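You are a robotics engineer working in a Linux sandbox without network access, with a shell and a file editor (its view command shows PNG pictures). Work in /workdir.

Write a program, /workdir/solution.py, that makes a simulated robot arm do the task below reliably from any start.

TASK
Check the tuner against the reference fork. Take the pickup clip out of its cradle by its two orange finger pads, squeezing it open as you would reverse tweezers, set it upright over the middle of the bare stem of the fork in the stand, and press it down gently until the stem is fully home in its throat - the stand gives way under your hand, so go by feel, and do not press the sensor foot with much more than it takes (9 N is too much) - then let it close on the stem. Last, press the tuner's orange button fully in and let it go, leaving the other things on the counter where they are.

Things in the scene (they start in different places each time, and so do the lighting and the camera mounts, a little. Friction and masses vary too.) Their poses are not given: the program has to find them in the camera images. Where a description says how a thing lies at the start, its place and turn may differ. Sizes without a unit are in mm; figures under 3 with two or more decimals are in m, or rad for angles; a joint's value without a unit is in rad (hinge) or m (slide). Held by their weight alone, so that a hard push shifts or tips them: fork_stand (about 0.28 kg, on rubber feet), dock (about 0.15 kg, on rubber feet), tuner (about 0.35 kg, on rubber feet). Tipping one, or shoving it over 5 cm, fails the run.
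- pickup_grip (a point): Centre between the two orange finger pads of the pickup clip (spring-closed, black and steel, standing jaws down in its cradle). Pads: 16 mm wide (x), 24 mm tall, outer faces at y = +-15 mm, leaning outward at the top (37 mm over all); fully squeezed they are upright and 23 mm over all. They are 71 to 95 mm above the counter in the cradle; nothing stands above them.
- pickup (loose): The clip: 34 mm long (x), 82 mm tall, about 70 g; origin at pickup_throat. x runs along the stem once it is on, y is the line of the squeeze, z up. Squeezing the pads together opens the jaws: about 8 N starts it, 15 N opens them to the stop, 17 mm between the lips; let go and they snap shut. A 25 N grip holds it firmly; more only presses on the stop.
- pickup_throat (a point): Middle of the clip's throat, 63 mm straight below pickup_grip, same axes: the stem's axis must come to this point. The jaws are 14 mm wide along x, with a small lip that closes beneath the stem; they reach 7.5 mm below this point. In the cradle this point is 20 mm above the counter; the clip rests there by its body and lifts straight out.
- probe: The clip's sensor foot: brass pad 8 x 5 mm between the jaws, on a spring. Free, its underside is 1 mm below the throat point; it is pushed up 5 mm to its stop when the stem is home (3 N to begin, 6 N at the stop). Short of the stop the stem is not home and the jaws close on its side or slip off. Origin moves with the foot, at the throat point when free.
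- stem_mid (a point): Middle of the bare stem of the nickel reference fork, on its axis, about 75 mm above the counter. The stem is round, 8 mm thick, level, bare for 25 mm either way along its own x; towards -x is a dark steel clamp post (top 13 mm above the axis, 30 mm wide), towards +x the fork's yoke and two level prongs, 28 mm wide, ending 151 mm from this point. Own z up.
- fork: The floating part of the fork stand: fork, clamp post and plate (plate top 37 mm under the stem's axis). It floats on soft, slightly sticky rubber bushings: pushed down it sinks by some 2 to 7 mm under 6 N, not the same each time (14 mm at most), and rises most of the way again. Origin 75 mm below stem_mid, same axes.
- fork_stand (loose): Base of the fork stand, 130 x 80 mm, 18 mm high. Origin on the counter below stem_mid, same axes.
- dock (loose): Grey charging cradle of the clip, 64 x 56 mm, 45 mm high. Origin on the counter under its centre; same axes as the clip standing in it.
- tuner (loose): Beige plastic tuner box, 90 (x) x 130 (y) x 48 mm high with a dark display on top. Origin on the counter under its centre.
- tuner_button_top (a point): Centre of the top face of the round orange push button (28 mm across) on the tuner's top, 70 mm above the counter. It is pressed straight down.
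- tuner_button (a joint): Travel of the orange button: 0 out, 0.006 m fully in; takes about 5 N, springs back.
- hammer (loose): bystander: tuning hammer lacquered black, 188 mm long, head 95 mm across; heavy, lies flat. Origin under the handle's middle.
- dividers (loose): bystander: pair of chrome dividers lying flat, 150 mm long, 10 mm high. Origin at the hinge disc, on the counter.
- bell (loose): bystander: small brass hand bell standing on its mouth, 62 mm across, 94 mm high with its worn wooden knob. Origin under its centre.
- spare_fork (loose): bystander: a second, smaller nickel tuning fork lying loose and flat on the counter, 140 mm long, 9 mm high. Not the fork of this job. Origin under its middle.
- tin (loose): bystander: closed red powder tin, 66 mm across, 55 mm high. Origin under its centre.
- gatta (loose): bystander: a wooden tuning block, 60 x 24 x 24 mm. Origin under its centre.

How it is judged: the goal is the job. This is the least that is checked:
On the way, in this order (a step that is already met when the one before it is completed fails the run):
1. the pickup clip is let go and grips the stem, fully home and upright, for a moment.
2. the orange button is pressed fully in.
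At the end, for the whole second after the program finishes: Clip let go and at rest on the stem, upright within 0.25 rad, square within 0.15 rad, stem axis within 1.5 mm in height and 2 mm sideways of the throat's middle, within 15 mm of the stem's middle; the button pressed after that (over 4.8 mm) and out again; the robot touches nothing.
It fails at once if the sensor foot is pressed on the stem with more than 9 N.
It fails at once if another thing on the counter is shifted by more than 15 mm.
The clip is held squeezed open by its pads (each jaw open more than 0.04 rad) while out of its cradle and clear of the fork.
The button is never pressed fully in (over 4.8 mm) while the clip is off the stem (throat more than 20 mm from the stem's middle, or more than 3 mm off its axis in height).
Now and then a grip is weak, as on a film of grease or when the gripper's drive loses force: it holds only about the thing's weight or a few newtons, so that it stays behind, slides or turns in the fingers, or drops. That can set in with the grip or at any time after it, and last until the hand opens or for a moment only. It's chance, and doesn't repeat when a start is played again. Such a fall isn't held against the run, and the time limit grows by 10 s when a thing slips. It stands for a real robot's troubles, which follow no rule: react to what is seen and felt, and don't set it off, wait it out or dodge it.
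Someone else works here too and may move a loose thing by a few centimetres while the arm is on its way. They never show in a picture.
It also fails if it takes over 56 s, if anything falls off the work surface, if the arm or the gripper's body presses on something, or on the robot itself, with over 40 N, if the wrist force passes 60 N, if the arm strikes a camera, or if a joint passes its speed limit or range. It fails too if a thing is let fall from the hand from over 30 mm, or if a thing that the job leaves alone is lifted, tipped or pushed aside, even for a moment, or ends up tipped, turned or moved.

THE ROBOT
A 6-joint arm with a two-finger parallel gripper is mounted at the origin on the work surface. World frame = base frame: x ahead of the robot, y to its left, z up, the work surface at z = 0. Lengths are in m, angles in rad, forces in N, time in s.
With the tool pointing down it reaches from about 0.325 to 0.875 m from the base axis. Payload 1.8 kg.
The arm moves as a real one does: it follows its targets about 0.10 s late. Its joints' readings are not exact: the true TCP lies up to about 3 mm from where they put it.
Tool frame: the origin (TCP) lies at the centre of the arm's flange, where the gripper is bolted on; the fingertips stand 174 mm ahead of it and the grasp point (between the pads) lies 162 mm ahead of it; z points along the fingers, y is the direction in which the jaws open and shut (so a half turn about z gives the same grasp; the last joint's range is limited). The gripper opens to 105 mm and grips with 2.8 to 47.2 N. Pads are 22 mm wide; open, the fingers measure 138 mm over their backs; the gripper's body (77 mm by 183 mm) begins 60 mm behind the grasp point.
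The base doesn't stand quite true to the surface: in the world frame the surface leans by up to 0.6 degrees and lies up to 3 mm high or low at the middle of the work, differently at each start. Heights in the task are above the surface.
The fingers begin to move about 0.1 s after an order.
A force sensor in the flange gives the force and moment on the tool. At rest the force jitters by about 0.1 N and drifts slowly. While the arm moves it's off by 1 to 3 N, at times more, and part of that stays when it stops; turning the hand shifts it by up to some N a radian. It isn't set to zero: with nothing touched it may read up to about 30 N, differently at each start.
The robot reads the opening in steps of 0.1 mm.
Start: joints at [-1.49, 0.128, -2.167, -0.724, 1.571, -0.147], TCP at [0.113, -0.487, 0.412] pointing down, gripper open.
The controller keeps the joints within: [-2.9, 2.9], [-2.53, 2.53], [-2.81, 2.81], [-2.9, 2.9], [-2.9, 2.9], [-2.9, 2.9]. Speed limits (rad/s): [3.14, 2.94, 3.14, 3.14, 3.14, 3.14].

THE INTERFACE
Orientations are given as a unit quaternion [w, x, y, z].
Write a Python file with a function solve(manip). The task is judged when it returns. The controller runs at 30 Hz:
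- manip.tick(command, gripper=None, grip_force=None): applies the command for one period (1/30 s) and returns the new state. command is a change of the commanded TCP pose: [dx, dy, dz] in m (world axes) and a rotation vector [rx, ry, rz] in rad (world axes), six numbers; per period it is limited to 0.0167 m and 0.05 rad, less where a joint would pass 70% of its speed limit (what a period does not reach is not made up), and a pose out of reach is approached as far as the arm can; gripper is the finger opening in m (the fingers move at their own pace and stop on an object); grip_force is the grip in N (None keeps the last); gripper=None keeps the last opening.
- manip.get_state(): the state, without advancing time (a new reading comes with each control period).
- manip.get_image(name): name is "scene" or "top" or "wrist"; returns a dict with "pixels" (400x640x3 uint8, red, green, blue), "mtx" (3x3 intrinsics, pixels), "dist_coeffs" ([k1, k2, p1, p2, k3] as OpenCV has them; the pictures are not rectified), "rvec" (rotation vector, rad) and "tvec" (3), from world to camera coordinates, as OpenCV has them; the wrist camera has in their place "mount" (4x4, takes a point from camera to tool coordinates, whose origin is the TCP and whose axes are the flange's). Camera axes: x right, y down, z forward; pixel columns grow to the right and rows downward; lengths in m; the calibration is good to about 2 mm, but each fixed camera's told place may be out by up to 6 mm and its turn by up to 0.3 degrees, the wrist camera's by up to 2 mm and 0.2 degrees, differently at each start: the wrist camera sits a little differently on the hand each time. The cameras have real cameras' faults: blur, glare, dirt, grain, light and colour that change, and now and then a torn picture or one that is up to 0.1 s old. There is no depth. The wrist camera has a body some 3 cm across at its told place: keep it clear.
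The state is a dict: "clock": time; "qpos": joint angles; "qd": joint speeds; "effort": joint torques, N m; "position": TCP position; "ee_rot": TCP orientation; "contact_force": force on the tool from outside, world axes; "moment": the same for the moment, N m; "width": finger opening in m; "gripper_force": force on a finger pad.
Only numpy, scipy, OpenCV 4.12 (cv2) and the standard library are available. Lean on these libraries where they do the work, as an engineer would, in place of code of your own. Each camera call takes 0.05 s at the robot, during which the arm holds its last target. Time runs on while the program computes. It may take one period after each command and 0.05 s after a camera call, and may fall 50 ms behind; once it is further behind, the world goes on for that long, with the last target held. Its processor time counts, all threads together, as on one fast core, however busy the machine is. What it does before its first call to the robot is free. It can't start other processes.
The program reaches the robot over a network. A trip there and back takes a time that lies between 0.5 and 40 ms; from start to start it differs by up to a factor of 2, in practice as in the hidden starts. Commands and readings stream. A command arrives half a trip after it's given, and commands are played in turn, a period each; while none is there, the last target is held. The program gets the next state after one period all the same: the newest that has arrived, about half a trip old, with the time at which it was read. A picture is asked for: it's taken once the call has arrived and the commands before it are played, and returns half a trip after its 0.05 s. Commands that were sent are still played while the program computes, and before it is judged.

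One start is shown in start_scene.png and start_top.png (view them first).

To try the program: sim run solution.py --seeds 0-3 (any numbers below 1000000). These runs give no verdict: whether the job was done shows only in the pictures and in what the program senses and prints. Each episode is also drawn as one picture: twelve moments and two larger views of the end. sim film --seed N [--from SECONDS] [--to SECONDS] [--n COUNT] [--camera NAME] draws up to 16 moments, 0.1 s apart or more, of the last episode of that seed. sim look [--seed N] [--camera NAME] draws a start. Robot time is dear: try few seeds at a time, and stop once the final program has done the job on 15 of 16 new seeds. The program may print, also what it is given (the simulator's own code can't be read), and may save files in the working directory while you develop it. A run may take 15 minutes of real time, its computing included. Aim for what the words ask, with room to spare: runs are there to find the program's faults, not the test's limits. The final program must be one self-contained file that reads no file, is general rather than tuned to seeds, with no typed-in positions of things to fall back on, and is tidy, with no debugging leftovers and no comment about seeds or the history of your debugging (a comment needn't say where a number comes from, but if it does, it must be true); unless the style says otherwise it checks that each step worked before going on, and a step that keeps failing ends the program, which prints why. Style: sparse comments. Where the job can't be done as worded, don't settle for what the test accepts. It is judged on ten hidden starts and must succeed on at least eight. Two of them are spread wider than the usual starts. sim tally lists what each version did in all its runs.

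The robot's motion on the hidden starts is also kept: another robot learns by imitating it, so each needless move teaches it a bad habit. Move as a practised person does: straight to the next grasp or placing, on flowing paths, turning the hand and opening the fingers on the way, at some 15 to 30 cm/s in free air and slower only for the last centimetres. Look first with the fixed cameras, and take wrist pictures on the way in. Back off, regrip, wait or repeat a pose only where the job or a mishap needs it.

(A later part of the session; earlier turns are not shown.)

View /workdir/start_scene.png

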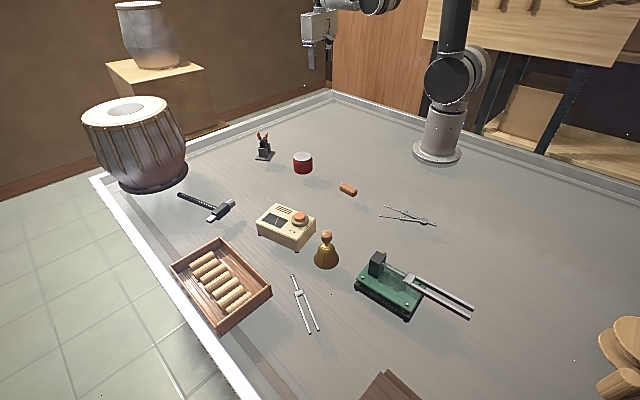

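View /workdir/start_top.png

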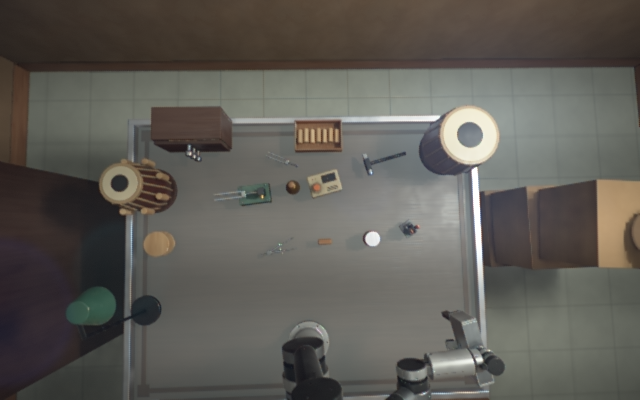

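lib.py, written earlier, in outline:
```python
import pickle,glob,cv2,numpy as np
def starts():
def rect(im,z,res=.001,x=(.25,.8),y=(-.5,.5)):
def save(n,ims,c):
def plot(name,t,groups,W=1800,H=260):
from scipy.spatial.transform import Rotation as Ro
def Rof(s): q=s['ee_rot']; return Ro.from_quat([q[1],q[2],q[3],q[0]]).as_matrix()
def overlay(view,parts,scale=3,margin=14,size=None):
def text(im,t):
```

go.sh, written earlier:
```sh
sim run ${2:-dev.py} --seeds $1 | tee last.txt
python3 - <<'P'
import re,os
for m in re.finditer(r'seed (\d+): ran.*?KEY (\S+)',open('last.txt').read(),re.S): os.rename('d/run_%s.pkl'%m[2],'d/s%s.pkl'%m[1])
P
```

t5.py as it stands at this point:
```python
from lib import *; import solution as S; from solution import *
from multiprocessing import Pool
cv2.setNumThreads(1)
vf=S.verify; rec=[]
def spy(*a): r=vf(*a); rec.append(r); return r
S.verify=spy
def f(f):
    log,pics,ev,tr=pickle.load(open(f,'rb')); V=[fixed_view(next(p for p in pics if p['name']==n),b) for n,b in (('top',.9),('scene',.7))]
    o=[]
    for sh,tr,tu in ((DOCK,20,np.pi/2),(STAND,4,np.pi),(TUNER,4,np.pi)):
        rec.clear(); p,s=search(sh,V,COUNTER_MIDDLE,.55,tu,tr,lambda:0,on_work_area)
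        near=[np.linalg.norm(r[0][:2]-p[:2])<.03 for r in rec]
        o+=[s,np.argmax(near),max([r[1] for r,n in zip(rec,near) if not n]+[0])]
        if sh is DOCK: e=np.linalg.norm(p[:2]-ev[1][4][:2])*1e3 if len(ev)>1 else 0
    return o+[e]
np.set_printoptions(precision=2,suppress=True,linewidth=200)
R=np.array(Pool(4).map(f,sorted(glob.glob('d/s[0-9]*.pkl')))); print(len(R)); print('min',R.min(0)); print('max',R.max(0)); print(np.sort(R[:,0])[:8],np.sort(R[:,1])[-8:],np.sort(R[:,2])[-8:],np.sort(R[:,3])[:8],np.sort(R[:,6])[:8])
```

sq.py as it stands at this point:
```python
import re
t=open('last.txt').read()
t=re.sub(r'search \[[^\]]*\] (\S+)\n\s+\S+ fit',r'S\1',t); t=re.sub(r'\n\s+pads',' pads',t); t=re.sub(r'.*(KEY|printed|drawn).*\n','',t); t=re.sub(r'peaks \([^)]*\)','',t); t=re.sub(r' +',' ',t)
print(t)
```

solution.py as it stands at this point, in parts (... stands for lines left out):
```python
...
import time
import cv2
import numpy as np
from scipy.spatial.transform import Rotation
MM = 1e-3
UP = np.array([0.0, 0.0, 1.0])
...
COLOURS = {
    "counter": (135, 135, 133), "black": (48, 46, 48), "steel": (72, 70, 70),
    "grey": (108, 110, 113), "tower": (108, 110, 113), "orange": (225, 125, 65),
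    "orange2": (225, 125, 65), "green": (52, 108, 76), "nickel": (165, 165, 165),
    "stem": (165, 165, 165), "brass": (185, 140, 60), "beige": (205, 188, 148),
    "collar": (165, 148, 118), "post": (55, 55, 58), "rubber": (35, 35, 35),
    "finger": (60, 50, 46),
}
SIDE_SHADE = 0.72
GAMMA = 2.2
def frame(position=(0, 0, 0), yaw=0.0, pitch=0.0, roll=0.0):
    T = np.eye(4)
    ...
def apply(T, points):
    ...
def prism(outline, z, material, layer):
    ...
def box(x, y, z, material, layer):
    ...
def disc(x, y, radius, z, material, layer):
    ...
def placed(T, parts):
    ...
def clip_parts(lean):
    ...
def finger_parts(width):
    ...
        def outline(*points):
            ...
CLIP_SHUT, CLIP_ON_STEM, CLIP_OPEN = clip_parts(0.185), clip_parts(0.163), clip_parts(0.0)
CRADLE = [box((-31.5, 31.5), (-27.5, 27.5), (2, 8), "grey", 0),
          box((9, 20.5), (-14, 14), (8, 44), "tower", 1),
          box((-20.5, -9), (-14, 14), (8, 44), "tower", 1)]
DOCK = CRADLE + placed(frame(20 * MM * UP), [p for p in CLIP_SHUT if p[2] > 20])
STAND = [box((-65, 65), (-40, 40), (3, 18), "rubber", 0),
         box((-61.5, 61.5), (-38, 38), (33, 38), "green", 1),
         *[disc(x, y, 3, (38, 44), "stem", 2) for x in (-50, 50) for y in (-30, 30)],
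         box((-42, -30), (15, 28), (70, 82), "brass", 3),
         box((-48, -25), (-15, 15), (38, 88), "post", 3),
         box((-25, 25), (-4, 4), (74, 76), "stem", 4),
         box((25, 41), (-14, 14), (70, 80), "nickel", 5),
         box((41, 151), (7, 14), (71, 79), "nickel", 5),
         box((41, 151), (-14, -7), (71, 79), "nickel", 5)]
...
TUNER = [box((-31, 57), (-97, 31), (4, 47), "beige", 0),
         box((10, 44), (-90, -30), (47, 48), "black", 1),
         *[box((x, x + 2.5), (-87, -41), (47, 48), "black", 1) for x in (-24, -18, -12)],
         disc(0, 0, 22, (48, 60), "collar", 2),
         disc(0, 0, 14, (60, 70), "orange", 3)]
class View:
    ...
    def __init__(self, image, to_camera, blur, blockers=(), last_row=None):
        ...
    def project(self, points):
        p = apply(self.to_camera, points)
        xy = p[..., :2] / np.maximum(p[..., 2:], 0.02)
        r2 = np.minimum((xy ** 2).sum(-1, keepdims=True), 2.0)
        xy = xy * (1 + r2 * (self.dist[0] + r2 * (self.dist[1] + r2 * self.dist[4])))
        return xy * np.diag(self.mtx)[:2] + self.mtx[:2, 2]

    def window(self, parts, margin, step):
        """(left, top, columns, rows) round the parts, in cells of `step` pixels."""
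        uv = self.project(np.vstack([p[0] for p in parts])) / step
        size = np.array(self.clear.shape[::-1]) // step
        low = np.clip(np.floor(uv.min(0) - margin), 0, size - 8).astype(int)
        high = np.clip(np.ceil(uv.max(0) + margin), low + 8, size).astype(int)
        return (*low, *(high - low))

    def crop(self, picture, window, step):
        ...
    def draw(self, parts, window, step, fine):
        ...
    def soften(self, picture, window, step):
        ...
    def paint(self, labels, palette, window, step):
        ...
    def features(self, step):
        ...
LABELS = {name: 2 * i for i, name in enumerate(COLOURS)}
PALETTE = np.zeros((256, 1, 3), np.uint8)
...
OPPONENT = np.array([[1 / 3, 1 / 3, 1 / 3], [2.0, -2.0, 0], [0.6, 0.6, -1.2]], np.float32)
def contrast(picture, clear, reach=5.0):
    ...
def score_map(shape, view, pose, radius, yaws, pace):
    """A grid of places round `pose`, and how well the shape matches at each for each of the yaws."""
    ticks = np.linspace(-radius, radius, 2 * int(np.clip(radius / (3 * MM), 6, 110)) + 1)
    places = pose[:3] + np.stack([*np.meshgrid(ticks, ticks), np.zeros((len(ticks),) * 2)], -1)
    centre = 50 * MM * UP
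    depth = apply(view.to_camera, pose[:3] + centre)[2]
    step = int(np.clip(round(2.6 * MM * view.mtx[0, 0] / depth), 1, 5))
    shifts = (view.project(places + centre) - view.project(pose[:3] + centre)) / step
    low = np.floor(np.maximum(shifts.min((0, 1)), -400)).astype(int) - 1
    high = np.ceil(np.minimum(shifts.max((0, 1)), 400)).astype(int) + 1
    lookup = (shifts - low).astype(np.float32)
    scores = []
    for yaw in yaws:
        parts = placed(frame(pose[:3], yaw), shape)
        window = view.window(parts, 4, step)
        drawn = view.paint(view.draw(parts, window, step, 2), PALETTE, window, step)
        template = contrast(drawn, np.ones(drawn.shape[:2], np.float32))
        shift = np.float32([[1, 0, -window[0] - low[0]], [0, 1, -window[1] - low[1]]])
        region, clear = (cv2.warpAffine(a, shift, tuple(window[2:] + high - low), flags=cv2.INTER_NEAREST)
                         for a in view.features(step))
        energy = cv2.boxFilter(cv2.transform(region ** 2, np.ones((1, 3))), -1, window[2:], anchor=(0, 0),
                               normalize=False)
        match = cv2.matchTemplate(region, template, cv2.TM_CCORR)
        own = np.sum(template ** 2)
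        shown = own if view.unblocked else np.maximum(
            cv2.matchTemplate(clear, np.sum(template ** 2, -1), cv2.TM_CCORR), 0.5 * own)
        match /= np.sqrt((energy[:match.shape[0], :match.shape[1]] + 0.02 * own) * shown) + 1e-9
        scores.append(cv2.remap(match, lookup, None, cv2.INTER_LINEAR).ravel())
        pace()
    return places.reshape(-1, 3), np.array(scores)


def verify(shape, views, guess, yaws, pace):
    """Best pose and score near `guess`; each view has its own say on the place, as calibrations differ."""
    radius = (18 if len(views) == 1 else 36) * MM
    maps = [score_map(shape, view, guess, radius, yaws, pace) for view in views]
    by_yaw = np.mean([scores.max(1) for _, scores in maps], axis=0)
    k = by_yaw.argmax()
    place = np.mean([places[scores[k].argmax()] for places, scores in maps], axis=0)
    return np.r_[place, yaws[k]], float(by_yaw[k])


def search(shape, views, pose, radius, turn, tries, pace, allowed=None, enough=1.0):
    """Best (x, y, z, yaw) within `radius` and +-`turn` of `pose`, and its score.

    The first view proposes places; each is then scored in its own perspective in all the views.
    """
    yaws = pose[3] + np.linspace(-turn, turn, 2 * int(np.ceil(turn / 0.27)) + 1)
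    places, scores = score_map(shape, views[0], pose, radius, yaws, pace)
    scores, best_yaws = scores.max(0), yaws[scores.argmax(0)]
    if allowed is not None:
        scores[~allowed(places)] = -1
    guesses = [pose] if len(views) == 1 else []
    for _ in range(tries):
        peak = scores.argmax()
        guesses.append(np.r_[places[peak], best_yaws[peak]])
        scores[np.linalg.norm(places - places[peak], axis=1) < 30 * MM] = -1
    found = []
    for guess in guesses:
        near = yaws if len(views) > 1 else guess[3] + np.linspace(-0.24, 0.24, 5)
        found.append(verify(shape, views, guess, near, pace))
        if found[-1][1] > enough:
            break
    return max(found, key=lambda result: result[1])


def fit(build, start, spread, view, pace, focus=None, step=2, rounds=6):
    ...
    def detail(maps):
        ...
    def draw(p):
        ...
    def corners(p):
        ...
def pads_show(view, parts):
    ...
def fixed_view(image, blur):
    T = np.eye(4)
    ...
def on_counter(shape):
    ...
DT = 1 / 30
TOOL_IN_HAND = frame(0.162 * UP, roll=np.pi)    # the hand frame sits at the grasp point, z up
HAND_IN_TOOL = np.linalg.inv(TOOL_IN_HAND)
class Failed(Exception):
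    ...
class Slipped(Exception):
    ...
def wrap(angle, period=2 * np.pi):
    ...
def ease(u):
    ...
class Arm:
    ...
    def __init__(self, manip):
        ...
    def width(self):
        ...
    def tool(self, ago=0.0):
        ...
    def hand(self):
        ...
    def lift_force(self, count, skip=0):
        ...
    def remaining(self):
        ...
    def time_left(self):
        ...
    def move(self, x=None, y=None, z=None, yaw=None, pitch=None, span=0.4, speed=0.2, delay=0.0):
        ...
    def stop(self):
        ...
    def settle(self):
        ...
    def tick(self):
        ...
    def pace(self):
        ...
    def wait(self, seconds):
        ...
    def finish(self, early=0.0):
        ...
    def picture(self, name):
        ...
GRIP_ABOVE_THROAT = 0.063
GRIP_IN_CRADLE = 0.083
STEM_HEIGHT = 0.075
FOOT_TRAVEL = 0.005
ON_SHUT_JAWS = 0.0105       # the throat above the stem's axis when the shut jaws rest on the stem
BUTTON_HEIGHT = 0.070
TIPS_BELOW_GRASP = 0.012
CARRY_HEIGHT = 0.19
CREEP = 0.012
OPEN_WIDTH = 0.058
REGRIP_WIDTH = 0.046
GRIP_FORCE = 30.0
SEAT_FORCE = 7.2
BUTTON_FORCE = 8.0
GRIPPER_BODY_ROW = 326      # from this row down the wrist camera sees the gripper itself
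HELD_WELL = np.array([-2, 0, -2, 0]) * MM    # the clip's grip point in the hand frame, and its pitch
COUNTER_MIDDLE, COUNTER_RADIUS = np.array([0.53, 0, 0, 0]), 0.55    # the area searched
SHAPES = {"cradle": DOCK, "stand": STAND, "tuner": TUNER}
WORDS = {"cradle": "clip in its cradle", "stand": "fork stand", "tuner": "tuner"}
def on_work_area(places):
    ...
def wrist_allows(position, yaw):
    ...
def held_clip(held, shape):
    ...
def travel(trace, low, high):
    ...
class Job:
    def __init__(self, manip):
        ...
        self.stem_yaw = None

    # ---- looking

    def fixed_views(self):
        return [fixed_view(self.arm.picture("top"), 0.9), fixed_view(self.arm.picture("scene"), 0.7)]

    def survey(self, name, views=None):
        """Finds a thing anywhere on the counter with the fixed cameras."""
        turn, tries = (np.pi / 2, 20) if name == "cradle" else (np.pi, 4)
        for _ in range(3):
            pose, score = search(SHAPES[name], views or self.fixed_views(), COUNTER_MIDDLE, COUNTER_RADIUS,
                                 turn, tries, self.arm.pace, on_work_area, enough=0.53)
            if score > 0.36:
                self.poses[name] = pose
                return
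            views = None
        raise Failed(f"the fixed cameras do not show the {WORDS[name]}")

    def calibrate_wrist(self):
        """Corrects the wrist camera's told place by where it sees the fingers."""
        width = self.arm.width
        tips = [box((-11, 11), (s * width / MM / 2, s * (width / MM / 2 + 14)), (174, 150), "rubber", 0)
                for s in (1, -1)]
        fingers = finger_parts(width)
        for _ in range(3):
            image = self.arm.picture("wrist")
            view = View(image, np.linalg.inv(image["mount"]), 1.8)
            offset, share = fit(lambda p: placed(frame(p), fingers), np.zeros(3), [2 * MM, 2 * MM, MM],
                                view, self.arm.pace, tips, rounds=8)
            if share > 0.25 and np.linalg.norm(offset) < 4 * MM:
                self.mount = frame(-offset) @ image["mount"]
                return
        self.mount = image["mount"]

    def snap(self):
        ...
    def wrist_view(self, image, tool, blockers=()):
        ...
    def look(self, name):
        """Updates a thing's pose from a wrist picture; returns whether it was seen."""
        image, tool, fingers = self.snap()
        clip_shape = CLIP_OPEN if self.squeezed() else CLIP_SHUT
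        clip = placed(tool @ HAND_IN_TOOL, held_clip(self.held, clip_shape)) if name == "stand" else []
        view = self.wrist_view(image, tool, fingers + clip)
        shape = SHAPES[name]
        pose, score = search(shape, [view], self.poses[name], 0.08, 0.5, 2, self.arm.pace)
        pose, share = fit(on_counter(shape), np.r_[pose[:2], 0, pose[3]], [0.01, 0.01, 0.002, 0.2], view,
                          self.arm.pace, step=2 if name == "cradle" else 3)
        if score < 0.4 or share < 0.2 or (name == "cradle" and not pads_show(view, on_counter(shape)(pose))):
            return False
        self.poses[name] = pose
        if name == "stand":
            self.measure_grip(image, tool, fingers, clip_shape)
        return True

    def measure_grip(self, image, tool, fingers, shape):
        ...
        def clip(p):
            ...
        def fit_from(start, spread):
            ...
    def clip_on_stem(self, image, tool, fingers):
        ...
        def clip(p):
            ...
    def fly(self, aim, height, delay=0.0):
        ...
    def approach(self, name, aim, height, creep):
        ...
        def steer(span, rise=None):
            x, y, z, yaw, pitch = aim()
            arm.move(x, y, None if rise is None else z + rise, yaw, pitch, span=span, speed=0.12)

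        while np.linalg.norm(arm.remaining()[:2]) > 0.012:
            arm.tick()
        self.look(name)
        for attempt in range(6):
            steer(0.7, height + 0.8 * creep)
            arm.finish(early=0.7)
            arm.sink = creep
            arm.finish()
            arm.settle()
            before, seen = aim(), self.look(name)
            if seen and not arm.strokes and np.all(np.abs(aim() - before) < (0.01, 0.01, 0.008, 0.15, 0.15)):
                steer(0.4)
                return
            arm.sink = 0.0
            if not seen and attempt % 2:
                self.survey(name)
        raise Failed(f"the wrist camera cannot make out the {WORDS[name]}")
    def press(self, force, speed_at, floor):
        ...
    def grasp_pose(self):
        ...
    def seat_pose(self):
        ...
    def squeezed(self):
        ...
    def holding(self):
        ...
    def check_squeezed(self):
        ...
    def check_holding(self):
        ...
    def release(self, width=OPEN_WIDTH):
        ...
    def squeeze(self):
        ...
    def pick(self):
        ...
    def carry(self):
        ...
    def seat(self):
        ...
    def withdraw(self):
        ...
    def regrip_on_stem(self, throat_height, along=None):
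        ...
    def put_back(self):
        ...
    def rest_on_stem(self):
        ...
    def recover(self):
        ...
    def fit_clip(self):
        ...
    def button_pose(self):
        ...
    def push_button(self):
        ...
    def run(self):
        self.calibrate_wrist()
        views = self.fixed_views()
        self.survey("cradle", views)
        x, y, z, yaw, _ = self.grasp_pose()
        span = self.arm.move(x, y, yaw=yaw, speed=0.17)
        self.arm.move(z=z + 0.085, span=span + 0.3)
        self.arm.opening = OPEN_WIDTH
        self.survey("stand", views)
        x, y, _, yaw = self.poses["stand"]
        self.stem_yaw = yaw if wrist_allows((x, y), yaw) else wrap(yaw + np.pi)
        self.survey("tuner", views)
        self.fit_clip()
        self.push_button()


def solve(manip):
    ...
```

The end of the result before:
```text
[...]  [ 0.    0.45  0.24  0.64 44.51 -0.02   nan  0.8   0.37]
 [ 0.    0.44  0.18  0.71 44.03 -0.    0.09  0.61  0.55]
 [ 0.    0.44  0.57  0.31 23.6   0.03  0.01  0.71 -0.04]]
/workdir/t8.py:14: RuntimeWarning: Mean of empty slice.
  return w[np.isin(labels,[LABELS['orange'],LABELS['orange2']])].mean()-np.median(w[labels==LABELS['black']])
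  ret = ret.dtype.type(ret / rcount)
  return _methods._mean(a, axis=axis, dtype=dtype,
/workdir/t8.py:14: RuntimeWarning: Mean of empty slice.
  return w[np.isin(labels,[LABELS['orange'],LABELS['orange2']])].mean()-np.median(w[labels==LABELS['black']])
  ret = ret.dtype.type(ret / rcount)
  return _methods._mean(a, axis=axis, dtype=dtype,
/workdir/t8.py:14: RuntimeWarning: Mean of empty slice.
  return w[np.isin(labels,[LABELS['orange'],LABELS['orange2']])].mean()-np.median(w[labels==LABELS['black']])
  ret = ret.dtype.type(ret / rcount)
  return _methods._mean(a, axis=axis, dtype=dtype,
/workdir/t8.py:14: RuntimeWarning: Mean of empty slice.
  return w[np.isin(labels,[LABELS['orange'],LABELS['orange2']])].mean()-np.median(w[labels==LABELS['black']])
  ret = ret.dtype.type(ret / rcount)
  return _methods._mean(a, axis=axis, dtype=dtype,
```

```bash
cd /workdir; python3 - <<'E'
s=open('solution.py').read()
def R(a,b,n=1):
    global s
    assert s.count(a)==n,(a,s.count(a))
    s=s.replace(a,b)
R('''        scores.append(cv2.remap(match, lookup, None, cv2.INTER_LINEAR).ravel())
''','''        trust = min(1.0, view.share_in_frame(parts) / 0.7)
        scores.append(trust * cv2.remap(match, lookup, None, cv2.INTER_LINEAR).ravel())
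''')
R('''    def window(self''','''    def share_in_frame(self, parts):
        uv = self.project(np.vstack([p[0] for p in parts]))
        return np.mean(np.all((uv >= 0) & (uv < self.clear.shape[::-1]), axis=1))

    def window(self''')
R('''np.mean([scores.max(1) for _, scores in maps], axis=0)''','''np.prod([np.maximum(scores.max(1), 0.22) for _, scores in maps], axis=0) ** (1 / len(views))''')
R('enough=0.53','enough=0.56')
R('if score > 0.36:','if score > 0.35:')
open('solution.py','w').write(s)
E
OMP_NUM_THREADS=1 python3 t5.py
```

```text
43
min [0.54 0.   0.33 0.44 0.   0.   0.45 0.   0.26 0.  ]
max [ 0.81  2.    0.43  0.77  0.    0.36  0.76  0.    0.39 15.95]
[0.54 0.57 0.58 0.58 0.59 0.63 0.64 0.64] [1. 1. 1. 1. 1. 2. 2. 2.] [0.4  0.41 0.41 0.41 0.42 0.43 0.43 0.43] [0.44 0.45 0.46 0.48 0.52 0.52 0.52 0.53] [0.45 0.55 0.58 0.58 0.59 0.61 0.61 0.62]
```

```bash
cd /workdir; python3 - <<'E'
s=open('solution.py').read()
a='''        near = yaws if len(views) > 1 else guess[3] + np.linspace(-0.24, 0.24, 5)
        found.append(verify(shape, views, guess, near, pace))
'''
assert a in s
s=s.replace(a,'''        if len(views) > 1:
            guess, _ = verify(shape, views, guess, yaws, pace)
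        turns = np.linspace(-0.24, 0.24, 5) / len(views)
        found.append(verify(shape, views, guess, guess[3] + turns, pace))
''')
open('solution.py','w').write(s)
E
sed -i "s/^R=np.array(Pool/R=np.array(Pool/; \$s/\$/; print('margins',(R[:,[0,3,6]]-R[:,[2,5,8]]).min(0))/" t5.py; OMP_NUM_THREADS=1 python3 t5.py; sim run solution.py --seeds 200-207 | sed 's/peaks ([^)]*)//' | grep -v printed
```

```text
43
min [0.55 0.   0.33 0.56 0.   0.   0.46 0.   0.26 0.  ]
max [ 0.81  4.    0.54  0.77  0.    0.39  0.78  0.    0.39 13.83]
[0.55 0.58 0.58 0.59 0.61 0.63 0.64 0.64] [2. 2. 2. 2. 2. 4. 4. 4.] [0.42 0.43 0.44 0.44 0.45 0.47 0.49 0.54] [0.56 0.59 0.6  0.61 0.63 0.63 0.64 0.64] [0.46 0.59 0.61 0.61 0.61 0.62 0.65 0.66]
margins [0.16 0.29 0.18]
seed 200: ran (23.11 s, 0.06 s of it while the program computed)
  : {'wrist_N': 12.45, 'joint_speed': 0.29}
    Done: the clip is on the stem and the button has been pressed
seed 201: ran (24.05 s, 0.06 s of it while the program computed)
  : {'wrist_N': 14.05, 'joint_speed': 0.27}
    Done: the clip is on the stem and the button has been pressed
seed 202: ran (21.87 s, 0.05 s of it while the program computed)
  : {'wrist_N': 11.68, 'joint_speed': 0.25}
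    Done: the clip is on the stem and the button has been pressed
seed 203: ran (25.53 s, 0.06 s of it while the program computed)
  : {'wrist_N': 13.62, 'joint_speed': 0.27}; upsets: ['fork_stand was moved 23 mm at 9.9 s']
    Done: the clip is on the stem and the button has been pressed
seed 204: ran (21.59 s, 0.06 s of it while the program computed)
  : {'wrist_N': 11.35, 'joint_speed': 0.26}
    Done: the clip is on the stem and the button has been pressed
seed 205: ran (22.99 s, 0.12 s of it while the program computed)
  : {'wrist_N': 10.89, 'joint_speed': 0.34}; upsets: ['fork_stand was moved 21 mm at 5.5 s']
    Done: the clip is on the stem and the button has been pressed
seed 206: ran (22.37 s, 0.05 s of it while the program computed)
  : {'wrist_N': 11.71, 'joint_speed': 0.23}; upsets: ['fork_stand was moved 22 mm at 7.7 s']
    Done: the clip is on the stem and the button has been pressed
seed 207: ran (22.42 s, 0.06 s of it while the program computed)
  : {'wrist_N': 11.17, 'joint_speed': 0.28}; upsets: ['fork_stand was moved 16 mm at 8.0 s']
    Done: the clip is on the stem and the button has been pressed
seed 200 drawn, picture: /workdir/pics/film_76_200.png
seed 201 drawn, picture: /workdir/pics/film_76_201.png
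seed 202 drawn, picture: /workdir/pics/film_76_202.png
seed 203 drawn, picture: /workdir/pics/film_76_203.png
seed 204 drawn, picture: /workdir/pics/film_76_204.png
seed 205 drawn, picture: /workdir/pics/film_76_205.png
seed 206 drawn, picture: /workdir/pics/film_76_206.png
seed 207 drawn, picture: /workdir/pics/film_76_207.png
8 run
```

```bash
cd /workdir; sim run solution.py --seeds 208-215 | tee fin.txt | sed 's/peaks ([^)]*)//' | grep -v -E "printed|drawn"; sim tally | tail -4; sim film --seed 208 --from 13 --to 17 --n 16 --camera wrist
```

```text
seed 208: ran (23.08 s, 0.06 s of it while the program computed)
  : {'wrist_N': 12.46, 'joint_speed': 0.25}
    Done: the clip is on the stem and the button has been pressed
seed 209: ran (22.02 s, 0.05 s of it while the program computed)
  : {'wrist_N': 12.08, 'joint_speed': 0.24}
    Done: the clip is on the stem and the button has been pressed
seed 210: ran (23.9 s, 0.06 s of it while the program computed)
  : {'wrist_N': 12.39, 'joint_speed': 0.19}; upsets: ['fork_stand was moved 23 mm at 8.2 s']
    Done: the clip is on the stem and the button has been pressed
seed 211: ran (23.37 s, 0.05 s of it while the program computed)
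  : {'wrist_N': 14.14, 'joint_speed': 0.3}; upsets: ['fork_stand was moved 22 mm at 7.8 s']
    Done: the clip is on the stem and the button has been pressed
seed 212: ran (20.36 s, 0.07 s of it while the program computed)
  : {'wrist_N': 11.99, 'joint_speed': 0.23}
    Done: the clip is on the stem and the button has been pressed
seed 213: ran (23.06 s, 0.07 s of it while the program computed)
  : {'wrist_N': 13.08, 'joint_speed': 0.31}
    Done: the clip is on the stem and the button has been pressed
seed 214: ran (24.92 s, 0.22 s of it while the program computed)
  : {'wrist_N': 12.47, 'joint_speed': 0.35}; upsets: ['fork_stand was moved 24 mm at 8.1 s']
    Stopped: the fixed cameras do not show the tuner
seed 215: ran (22.43 s, 0.06 s of it while the program computed)
  : {'wrist_N': 11.83, 'joint_speed': 0.31}; upsets: ['fork_stand was moved 25 mm at 4.9 s']
    Done: the clip is on the stem and the button has been pressed
8 run
version 9, dev.py: 4 runs, on seeds 27-30; peak wrist force 15 N, highest fall 0 mm, largest shift of a thing to be left alone 1 mm
version 10, dev.py: 13 runs, on seeds 31-41,105; peak wrist force 24 N, highest fall 83 mm, largest shift of a thing to be left alone 1 mm
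version 11, solution.py: 8 runs, on seeds 100-107; peak wrist force 14 N, highest fall 0 mm, largest shift of a thing to be left alone 1 mm
version 12, solution.py as it stands: 16 runs, on seeds 200-215; peak wrist force 14 N, highest fall 0 mm, largest shift of a thing to be left alone 2 mm
picture: /workdir/pics/part_5_208.png
```

```bash
cd /workdir; sim tally | head -3; cp pics/film_84_214.png pics/f214.png; bash go.sh 214; python3 -c "
from lib import *
log,pics,ev,tr=pickle.load(open('d/s214.pkl','rb'))
save('a',[p['pixels'] for p in pics[1:3]+pics[8:12]],3)"
```

View /workdir/pics/a.png

View /workdir/pics/part_5_208.png

```text
version 1, probe0.py: 2 runs, on seeds 0-1; peak wrist force 0 N, highest fall 0 mm, largest shift of a thing to be left alone 0 mm
version 2, probe0.py: 12 runs, on seeds 2-13; peak wrist force 0 N, highest fall 0 mm, largest shift of a thing to be left alone 0 mm
version 3, probe1.py: 1 runs, on seeds 0; peak wrist force 2 N, highest fall 0 mm, largest shift of a thing to be left alone 0 mm
seed 214: ran (24.57 s)
 : {'wrist_N': 12.75, 'joint_speed': 0.35}; upsets: ['fork_stand was moved 24 mm at 7.9 s']
 0.11 fit [1.2 0.5 0. ] 0.62
 0.62 search [ 594. -217. 0. -523.6] 0.68
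 1.26 search [ 476.5 58.5 0. 1974.4] 0.71
 1.86 search [ 414.5 -128.5 0. -60. ] 0.68
 3.58 S0.77 [ 596.1 -215.5 3.3 -508.9] 0.78 pads 1
 4.48 S0.74 [ 596. -214.8 1.8 -486.7] 0.65 pads 1
 9.24 S0.79 [ 491.8 43.7 -0.1 1991.4] 0.65
 9.41 fit [-1.8 -0.3 -1.8 -5. ] 0.68
 10.43 S0.77 [ 492.1 43.3 -1. 1983.6] 0.65
 10.60 fit [ -2.3 -0.3 -2.3 -19.8] 0.62
 press 10.60-14.73 start 165.0 touch 145.8 end 134.6 F 7.2 lat [ 0.1 -0.3] w 22.5
 15.43 fit [-2.1 -0.3 0.8 -0.8 21.5] 0.55 pads 1
 16.89 S0.31 [ 414.8 -128.1 -0.8 -92.8] 0.31
 17.85 S0.37 [ 414. -125.2 0. -55.2] 0.28
 18.81 S0.39 [ 414. -125.2 0.4 -51.1] 0.29
 20.23 search [ 547.5 -176. 0. 1047.2] 0.28
 21.57 search [ 448. -227.5 0. -3201.6] 0.31
 22.93 search [ 448. -227.5 0. -3201.6] 0.32
 Stopped: the fixed cameras do not show the tuner
1 run
```

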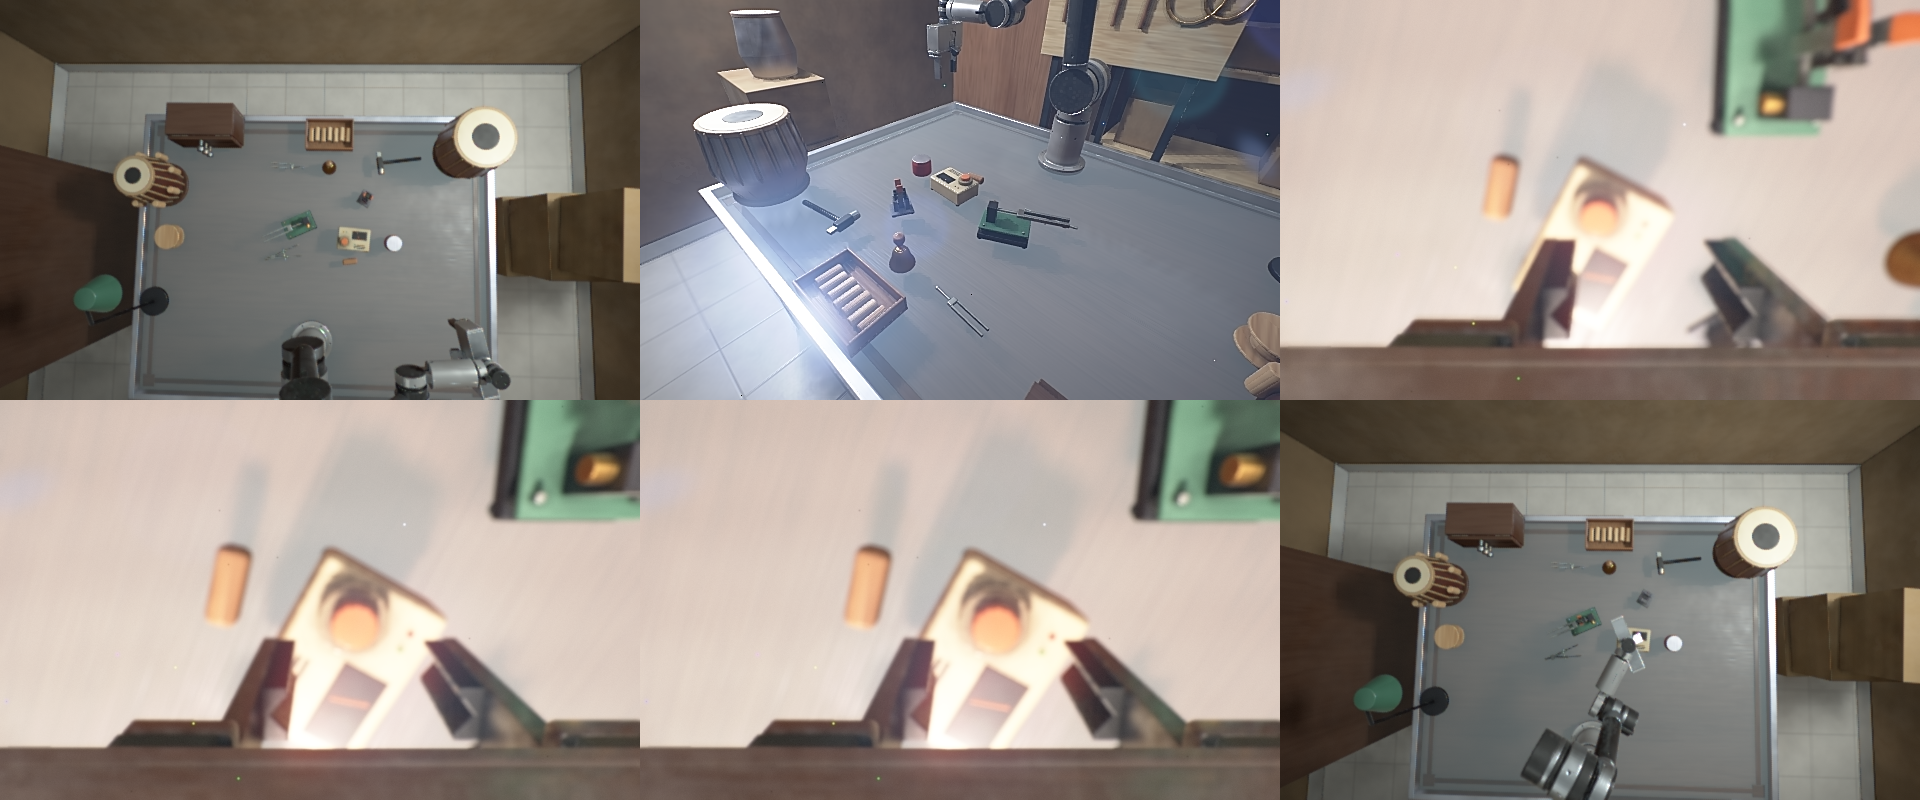

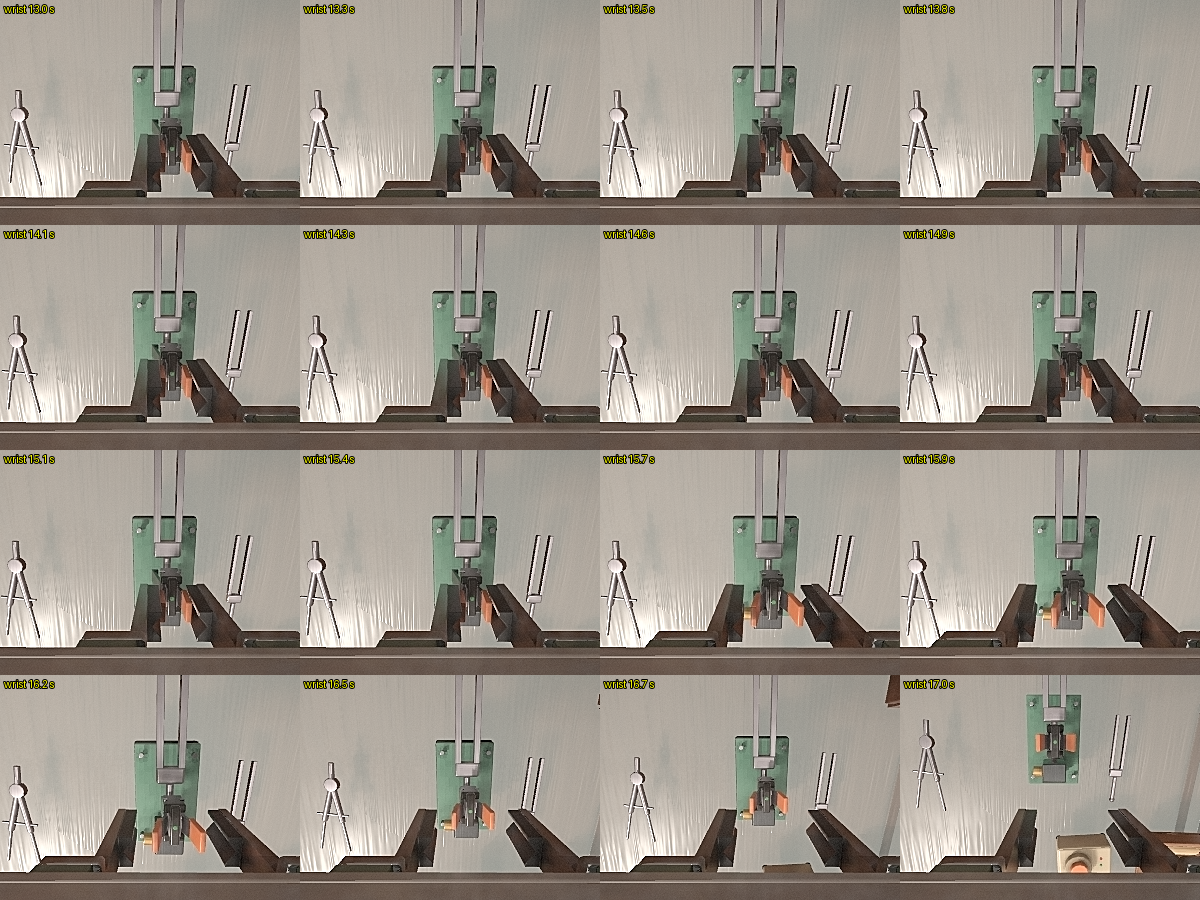

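```bash
cd /workdir; python3 - <<'E'
s=open('solution.py').read()
def R(a,b,n=1):
    global s
    assert s.count(a)==n,(a,s.count(a))
    s=s.replace(a,b)
i=s.index('    def survey('); j=s.index('    def calibrate_wrist')
s=s[:i]+'''    def survey(self, name, views, least):
        """Looks for a thing all over the counter; returns whether it scored at least `least`."""
        turn, tries = (np.pi / 2, 20) if name == "cradle" else (np.pi, 4)
        pose, score = search(SHAPES[name], views, COUNTER_MIDDLE, COUNTER_RADIUS, turn, tries, self.arm.pace,
                             on_work_area, enough=0.56)
        if score >= least:
            self.poses[name] = pose
        return score >= least

    def locate(self, name, views):
        if not any(self.survey(name, self.fixed_views() if retry else views, 0.35) for retry in range(3)):
            raise Failed(f"the fixed cameras do not show the {WORDS[name]}")

'''+s[j:]
R('self.survey("cradle", views)','self.locate("cradle", views)');R('self.survey("stand", views)','self.locate("stand", views)');R('self.survey("tuner", views)','self.locate("tuner", views)')
R('''            if not seen and attempt % 2:
                self.survey(name)
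''','''            if not seen and attempt == 1:
                self.survey(name, self.fixed_views(), 0.5)
''')
R('''        if score < 0.4 or share < 0.2 or (name == "cradle" and not pads_show(view, on_counter(shape)(pose))):
''','''        expected = np.linalg.norm(pose[:2] - self.poses[name][:2]) < 0.02
        if score < (0.24 if expected else 0.4) or share < 0.15:
            return False
        if name == "cradle" and not pads_show(view, on_counter(shape)(pose)):
''')
open('solution.py','w').write(s)
E
sim run solution.py --seeds 214 | grep -v -E "printed|drawn|peaks"; sim run solution.py --seeds 300-307 | sed 's/peaks ([^)]*)//' | grep -v -E "printed|drawn"
```

```text
seed 214: ran (22.29 s)
    Done: the clip is on the stem and the button has been pressed
1 run
seed 300: ran (21.75 s, 0.06 s of it while the program computed)
  : {'wrist_N': 11.18, 'joint_speed': 0.21}; upsets: ['fork_stand was moved 15 mm at 7.5 s']
    Done: the clip is on the stem and the button has been pressed
seed 301: ran (21.68 s, 0.06 s of it while the program computed)
  : {'wrist_N': 13.26, 'joint_speed': 0.31}; upsets: ['fork_stand was moved 23 mm at 7.0 s']
    Done: the clip is on the stem and the button has been pressed
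seed 302: ran (21.22 s, 0.06 s of it while the program computed)
  : {'wrist_N': 13.57, 'joint_speed': 0.28}; upsets: ['fork_stand was moved 35 mm at 6.8 s']
    Done: the clip is on the stem and the button has been pressed
seed 303: ran (20.6 s, 0.06 s of it while the program computed)
  : {'wrist_N': 13.79, 'joint_speed': 0.21}
    Done: the clip is on the stem and the button has been pressed
seed 304: ran (23.68 s)
  : {'wrist_N': 10.69, 'joint_speed': 0.34}
    Done: the clip is on the stem and the button has been pressed
seed 305: ran (23.32 s)
  : {'wrist_N': 12.39, 'joint_speed': 0.23}; upsets: ['fork_stand was moved 32 mm at 7.3 s']
    Done: the clip is on the stem and the button has been pressed
seed 306: ran (23.76 s)
  : {'wrist_N': 12.15, 'joint_speed': 0.32}; upsets: ['fork_stand was moved 31 mm at 9.2 s']
    Done: the clip is on the stem and the button has been pressed
seed 307: ran (22.18 s, 0.06 s of it while the program computed)
  : {'wrist_N': 11.65, 'joint_speed': 0.23}
    Done: the clip is on the stem and the button has been pressed
8 run
```

```bash
cd /workdir; sim run solution.py --seeds 308-315 | sed 's/peaks ([^)]*)//' | grep -v -E "printed|drawn"; sim tally | tail -11; python3 - <<'E'
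import subprocess,cv2,numpy as np,re,glob
from lib import *
ims=[]
for sd in range(300,316):
    o=subprocess.run(f'sim film --seed {sd} --from 60 --to 60 --n 1 --camera scene',shell=True,capture_output=True,text=True)
    m=re.search(r'/workdir\S+png',o.stdout)
    if not m:
        print(o.stdout,o.stderr); o=subprocess.run(f'sim film --seed {sd} --from 20.3 --n 1 --camera scene',shell=True,capture_output=True,text=True); m=re.search(r'/workdir\S+png',o.stdout)
    a=cv2.imread(m[0])[...,::-1]; h,w=a.shape[:2]; k=h/450
    ims.append(text(cv2.resize(a[int(130*k):int(390*k),int(230*k):int(510*k)],(490,455),interpolation=cv2.INTER_CUBIC),str(sd)))
print(a.shape); save('a',ims,4)
E
```

View /workdir/pics/a.png

```text
seed 308: ran (22.42 s, 0.06 s of it while the program computed)
  : {'wrist_N': 11.26, 'joint_speed': 0.32}; upsets: ['fork_stand was moved 21 mm at 3.2 s']
    Done: the clip is on the stem and the button has been pressed
seed 309: ran (22.78 s, 0.06 s of it while the program computed)
  : {'wrist_N': 13.46, 'joint_speed': 0.3}
    Done: the clip is on the stem and the button has been pressed
seed 310: ran (22.84 s, 0.06 s of it while the program computed)
  : {'wrist_N': 11.43, 'joint_speed': 0.26}
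    Done: the clip is on the stem and the button has been pressed
seed 311: ran (24.31 s, 0.06 s of it while the program computed)
  : {'wrist_N': 13.17, 'joint_speed': 0.31}
    Done: the clip is on the stem and the button has been pressed
seed 312: ran (22.72 s)
  : {'wrist_N': 13.18, 'joint_speed': 0.24}; upsets: ['fork_stand was moved 31 mm at 8.0 s']
    Done: the clip is on the stem and the button has been pressed
seed 313: ran (20.89 s)
  : {'wrist_N': 13.17, 'joint_speed': 0.21}; upsets: ['fork_stand was moved 16 mm at 6.6 s']
    Done: the clip is on the stem and the button has been pressed
seed 314: ran (24.27 s)
  : {'wrist_N': 13.25, 'joint_speed': 0.36}; upsets: ['fork_stand was moved 18 mm at 4.6 s']
    Done: the clip is on the stem and the button has been pressed
seed 315: ran (23.72 s, 0.06 s of it while the program computed)
  : {'wrist_N': 11.64, 'joint_speed': 0.22}
    Done: the clip is on the stem and the button has been pressed
8 run
version 3, probe1.py: 1 runs, on seeds 0; peak wrist force 2 N, highest fall 0 mm, largest shift of a thing to be left alone 0 mm
version 4, probe2.py: 1 runs, on seeds 0; peak wrist force 17 N, highest fall 0 mm, largest shift of a thing to be left alone 2 mm
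version 5, dev.py: 8 runs, on seeds 0-7; peak wrist force 19 N, highest fall 0 mm, largest shift of a thing to be left alone 1 mm
version 6, dev.py: 8 runs, on seeds 8-15; peak wrist force 14 N, highest fall 0 mm, largest shift of a thing to be left alone 2 mm
version 7, dev.py: 5 runs, on seeds 16-20; peak wrist force 18 N, highest fall 0 mm, largest shift of a thing to be left alone 1 mm
version 8, dev_drop.py: 6 runs, on seeds 21-26; peak wrist force 13 N, highest fall 103 mm, largest shift of a thing to be left alone 1 mm
version 9, dev.py: 4 runs, on seeds 27-30; peak wrist force 15 N, highest fall 0 mm, largest shift of a thing to be left alone 1 mm
version 10, dev.py: 14 runs, on seeds 31-41,105,214; peak wrist force 24 N, highest fall 83 mm, largest shift of a thing to be left alone 1 mm
version 11, solution.py: 8 runs, on seeds 100-107; peak wrist force 14 N, highest fall 0 mm, largest shift of a thing to be left alone 1 mm
version 12, solution.py: 16 runs, on seeds 200-215; peak wrist force 14 N, highest fall 0 mm, largest shift of a thing to be left alone 2 mm
version 13, solution.py as it stands: 17 runs, on seeds 214,300-315; peak wrist force 14 N, highest fall 0 mm, largest shift of a thing to be left alone 2 mm
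(450, 1200, 3)
```

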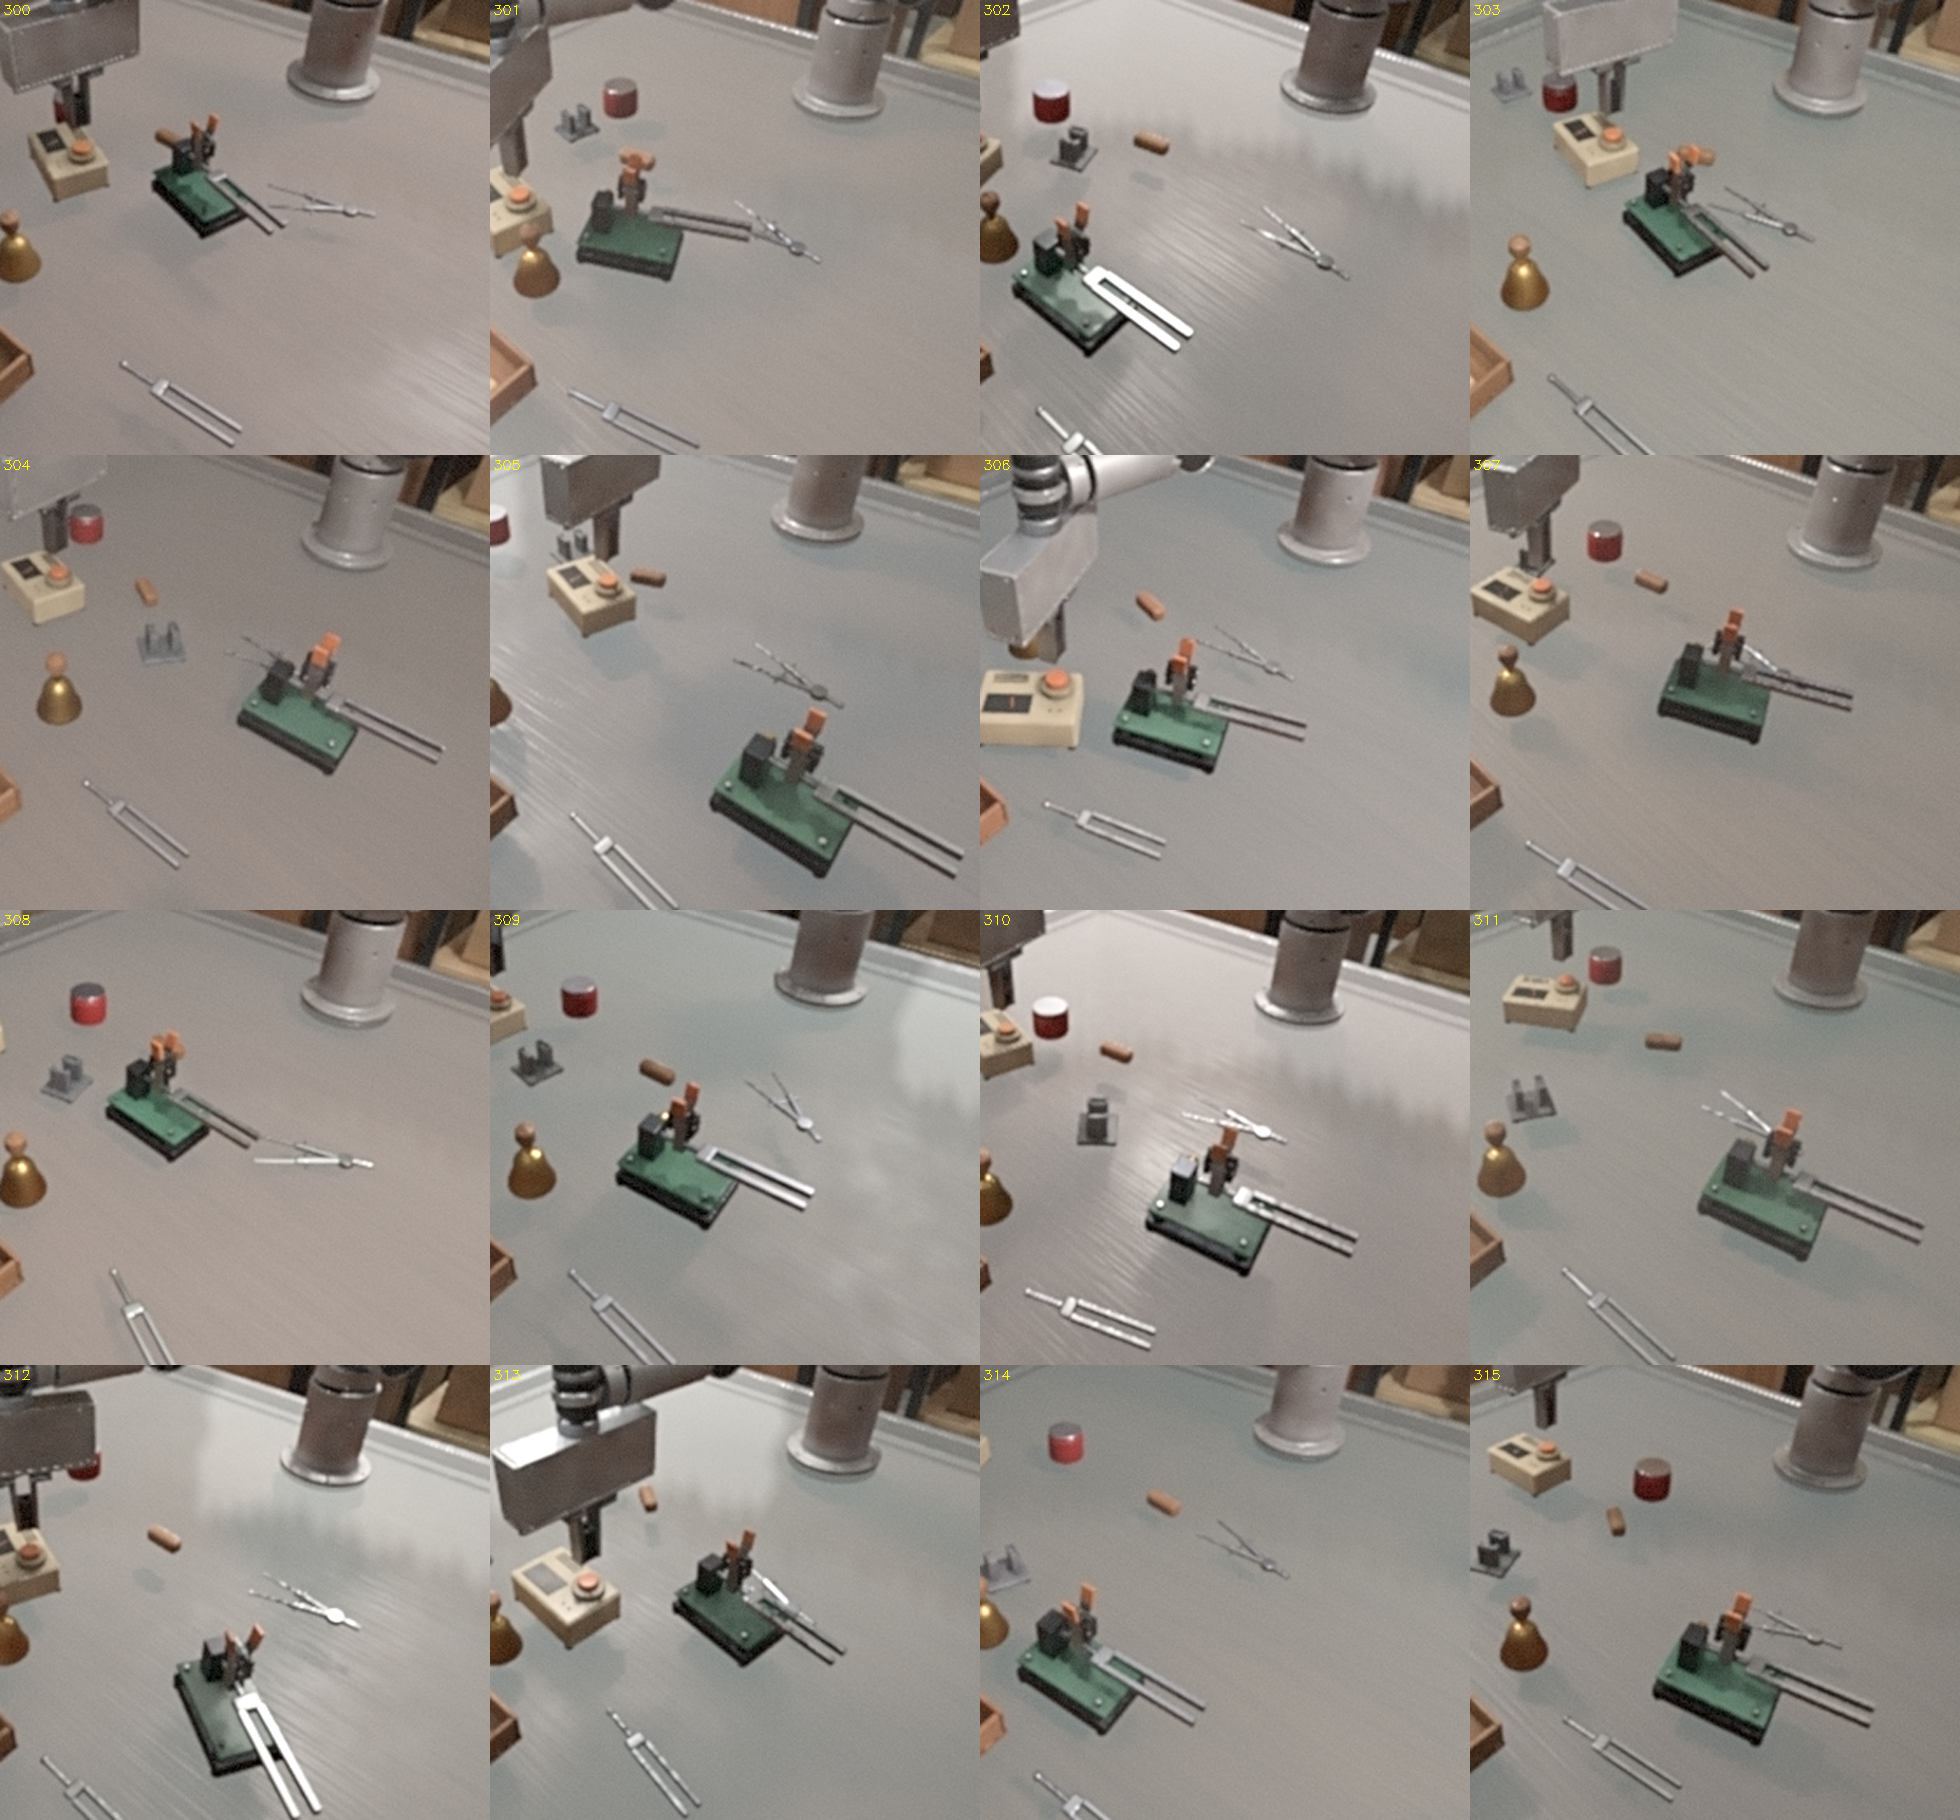

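```bash
cd /workdir; grep -nE "^import|^from|open\(|pickle|seed|print\(|#" solution.py; wc -l solution.py; awk 'length>120' solution.py; python3 - <<'E'
import ast,re,collections
s=open('solution.py').read(); t=ast.parse(s)
n=[x.name for x in ast.walk(t) if isinstance(x,(ast.FunctionDef,ast.ClassDef))]+re.findall(r'^([A-Z_]+) =',s,re.M)
print('unused',[k for k in n if len(re.findall(r'\b'+k+r'\b',s))<2],'dupes',[k for k,c in collections.Counter(n).items() if c>1])
E
mkdir -p scratch; mv probe*.py t[0-9].py tri.py torn.py dev*.py lib.py ov.py fz.py sp.py sq.py knee.py v.py go.sh *.txt d scratch/; rm -rf __pycache__; ls
```

```text
2:import time
4:import cv2
5:import numpy as np
6:from scipy.spatial.transform import Rotation
11:# ---------------------------------------------------------------- shapes (mm)
96:# The tuner's origin here is under its button.
104:# ---------------------------------------------------------------- vision
177:# Brightness, red-green, yellow-blue; the hues count for more, as shadows and glints spare them.
343:# ---------------------------------------------------------------- arm
346:TOOL_IN_HAND = frame(0.162 * UP, roll=np.pi)    # the hand frame sits at the grasp point, z up
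434:        # Make up for any commands that the controller cut short.
479:# ---------------------------------------------------------------- the job
485:ON_SHUT_JAWS = 0.0105       # the throat above the stem's axis when the shut jaws rest on the stem
495:GRIPPER_BODY_ROW = 326      # from this row down the wrist camera sees the gripper itself
496:HELD_WELL = np.array([-2, 0, -2, 0]) * MM    # the clip's grip point in the hand frame, and its pitch
497:COUNTER_MIDDLE, COUNTER_RADIUS = np.array([0.53, 0, 0, 0]), 0.55    # the area searched
530:    # ---- looking
629:    # ---- moving
682:    # ---- the clip
736:        arm.move(z=self.grasp_pose()[2] + 0.3 * arm.sink, span=0.7)    # the creep covers the rest
759:            print("The clip stopped short of home")
848:                print(f"Slip at {self.arm.states[-1]['clock']:.1f} s: {reason}")
852:    # ---- the button
877:            print("The button did not go fully in")
902:        print("Done: the clip is on the stem and the button has been pressed")
905:        print("Stopped:", reason)
905 solution.py
unused [] dupes ['__init__', 'draw', 'clip']
pics
scratch
solution.py
start_scene.png
start_top.png
```

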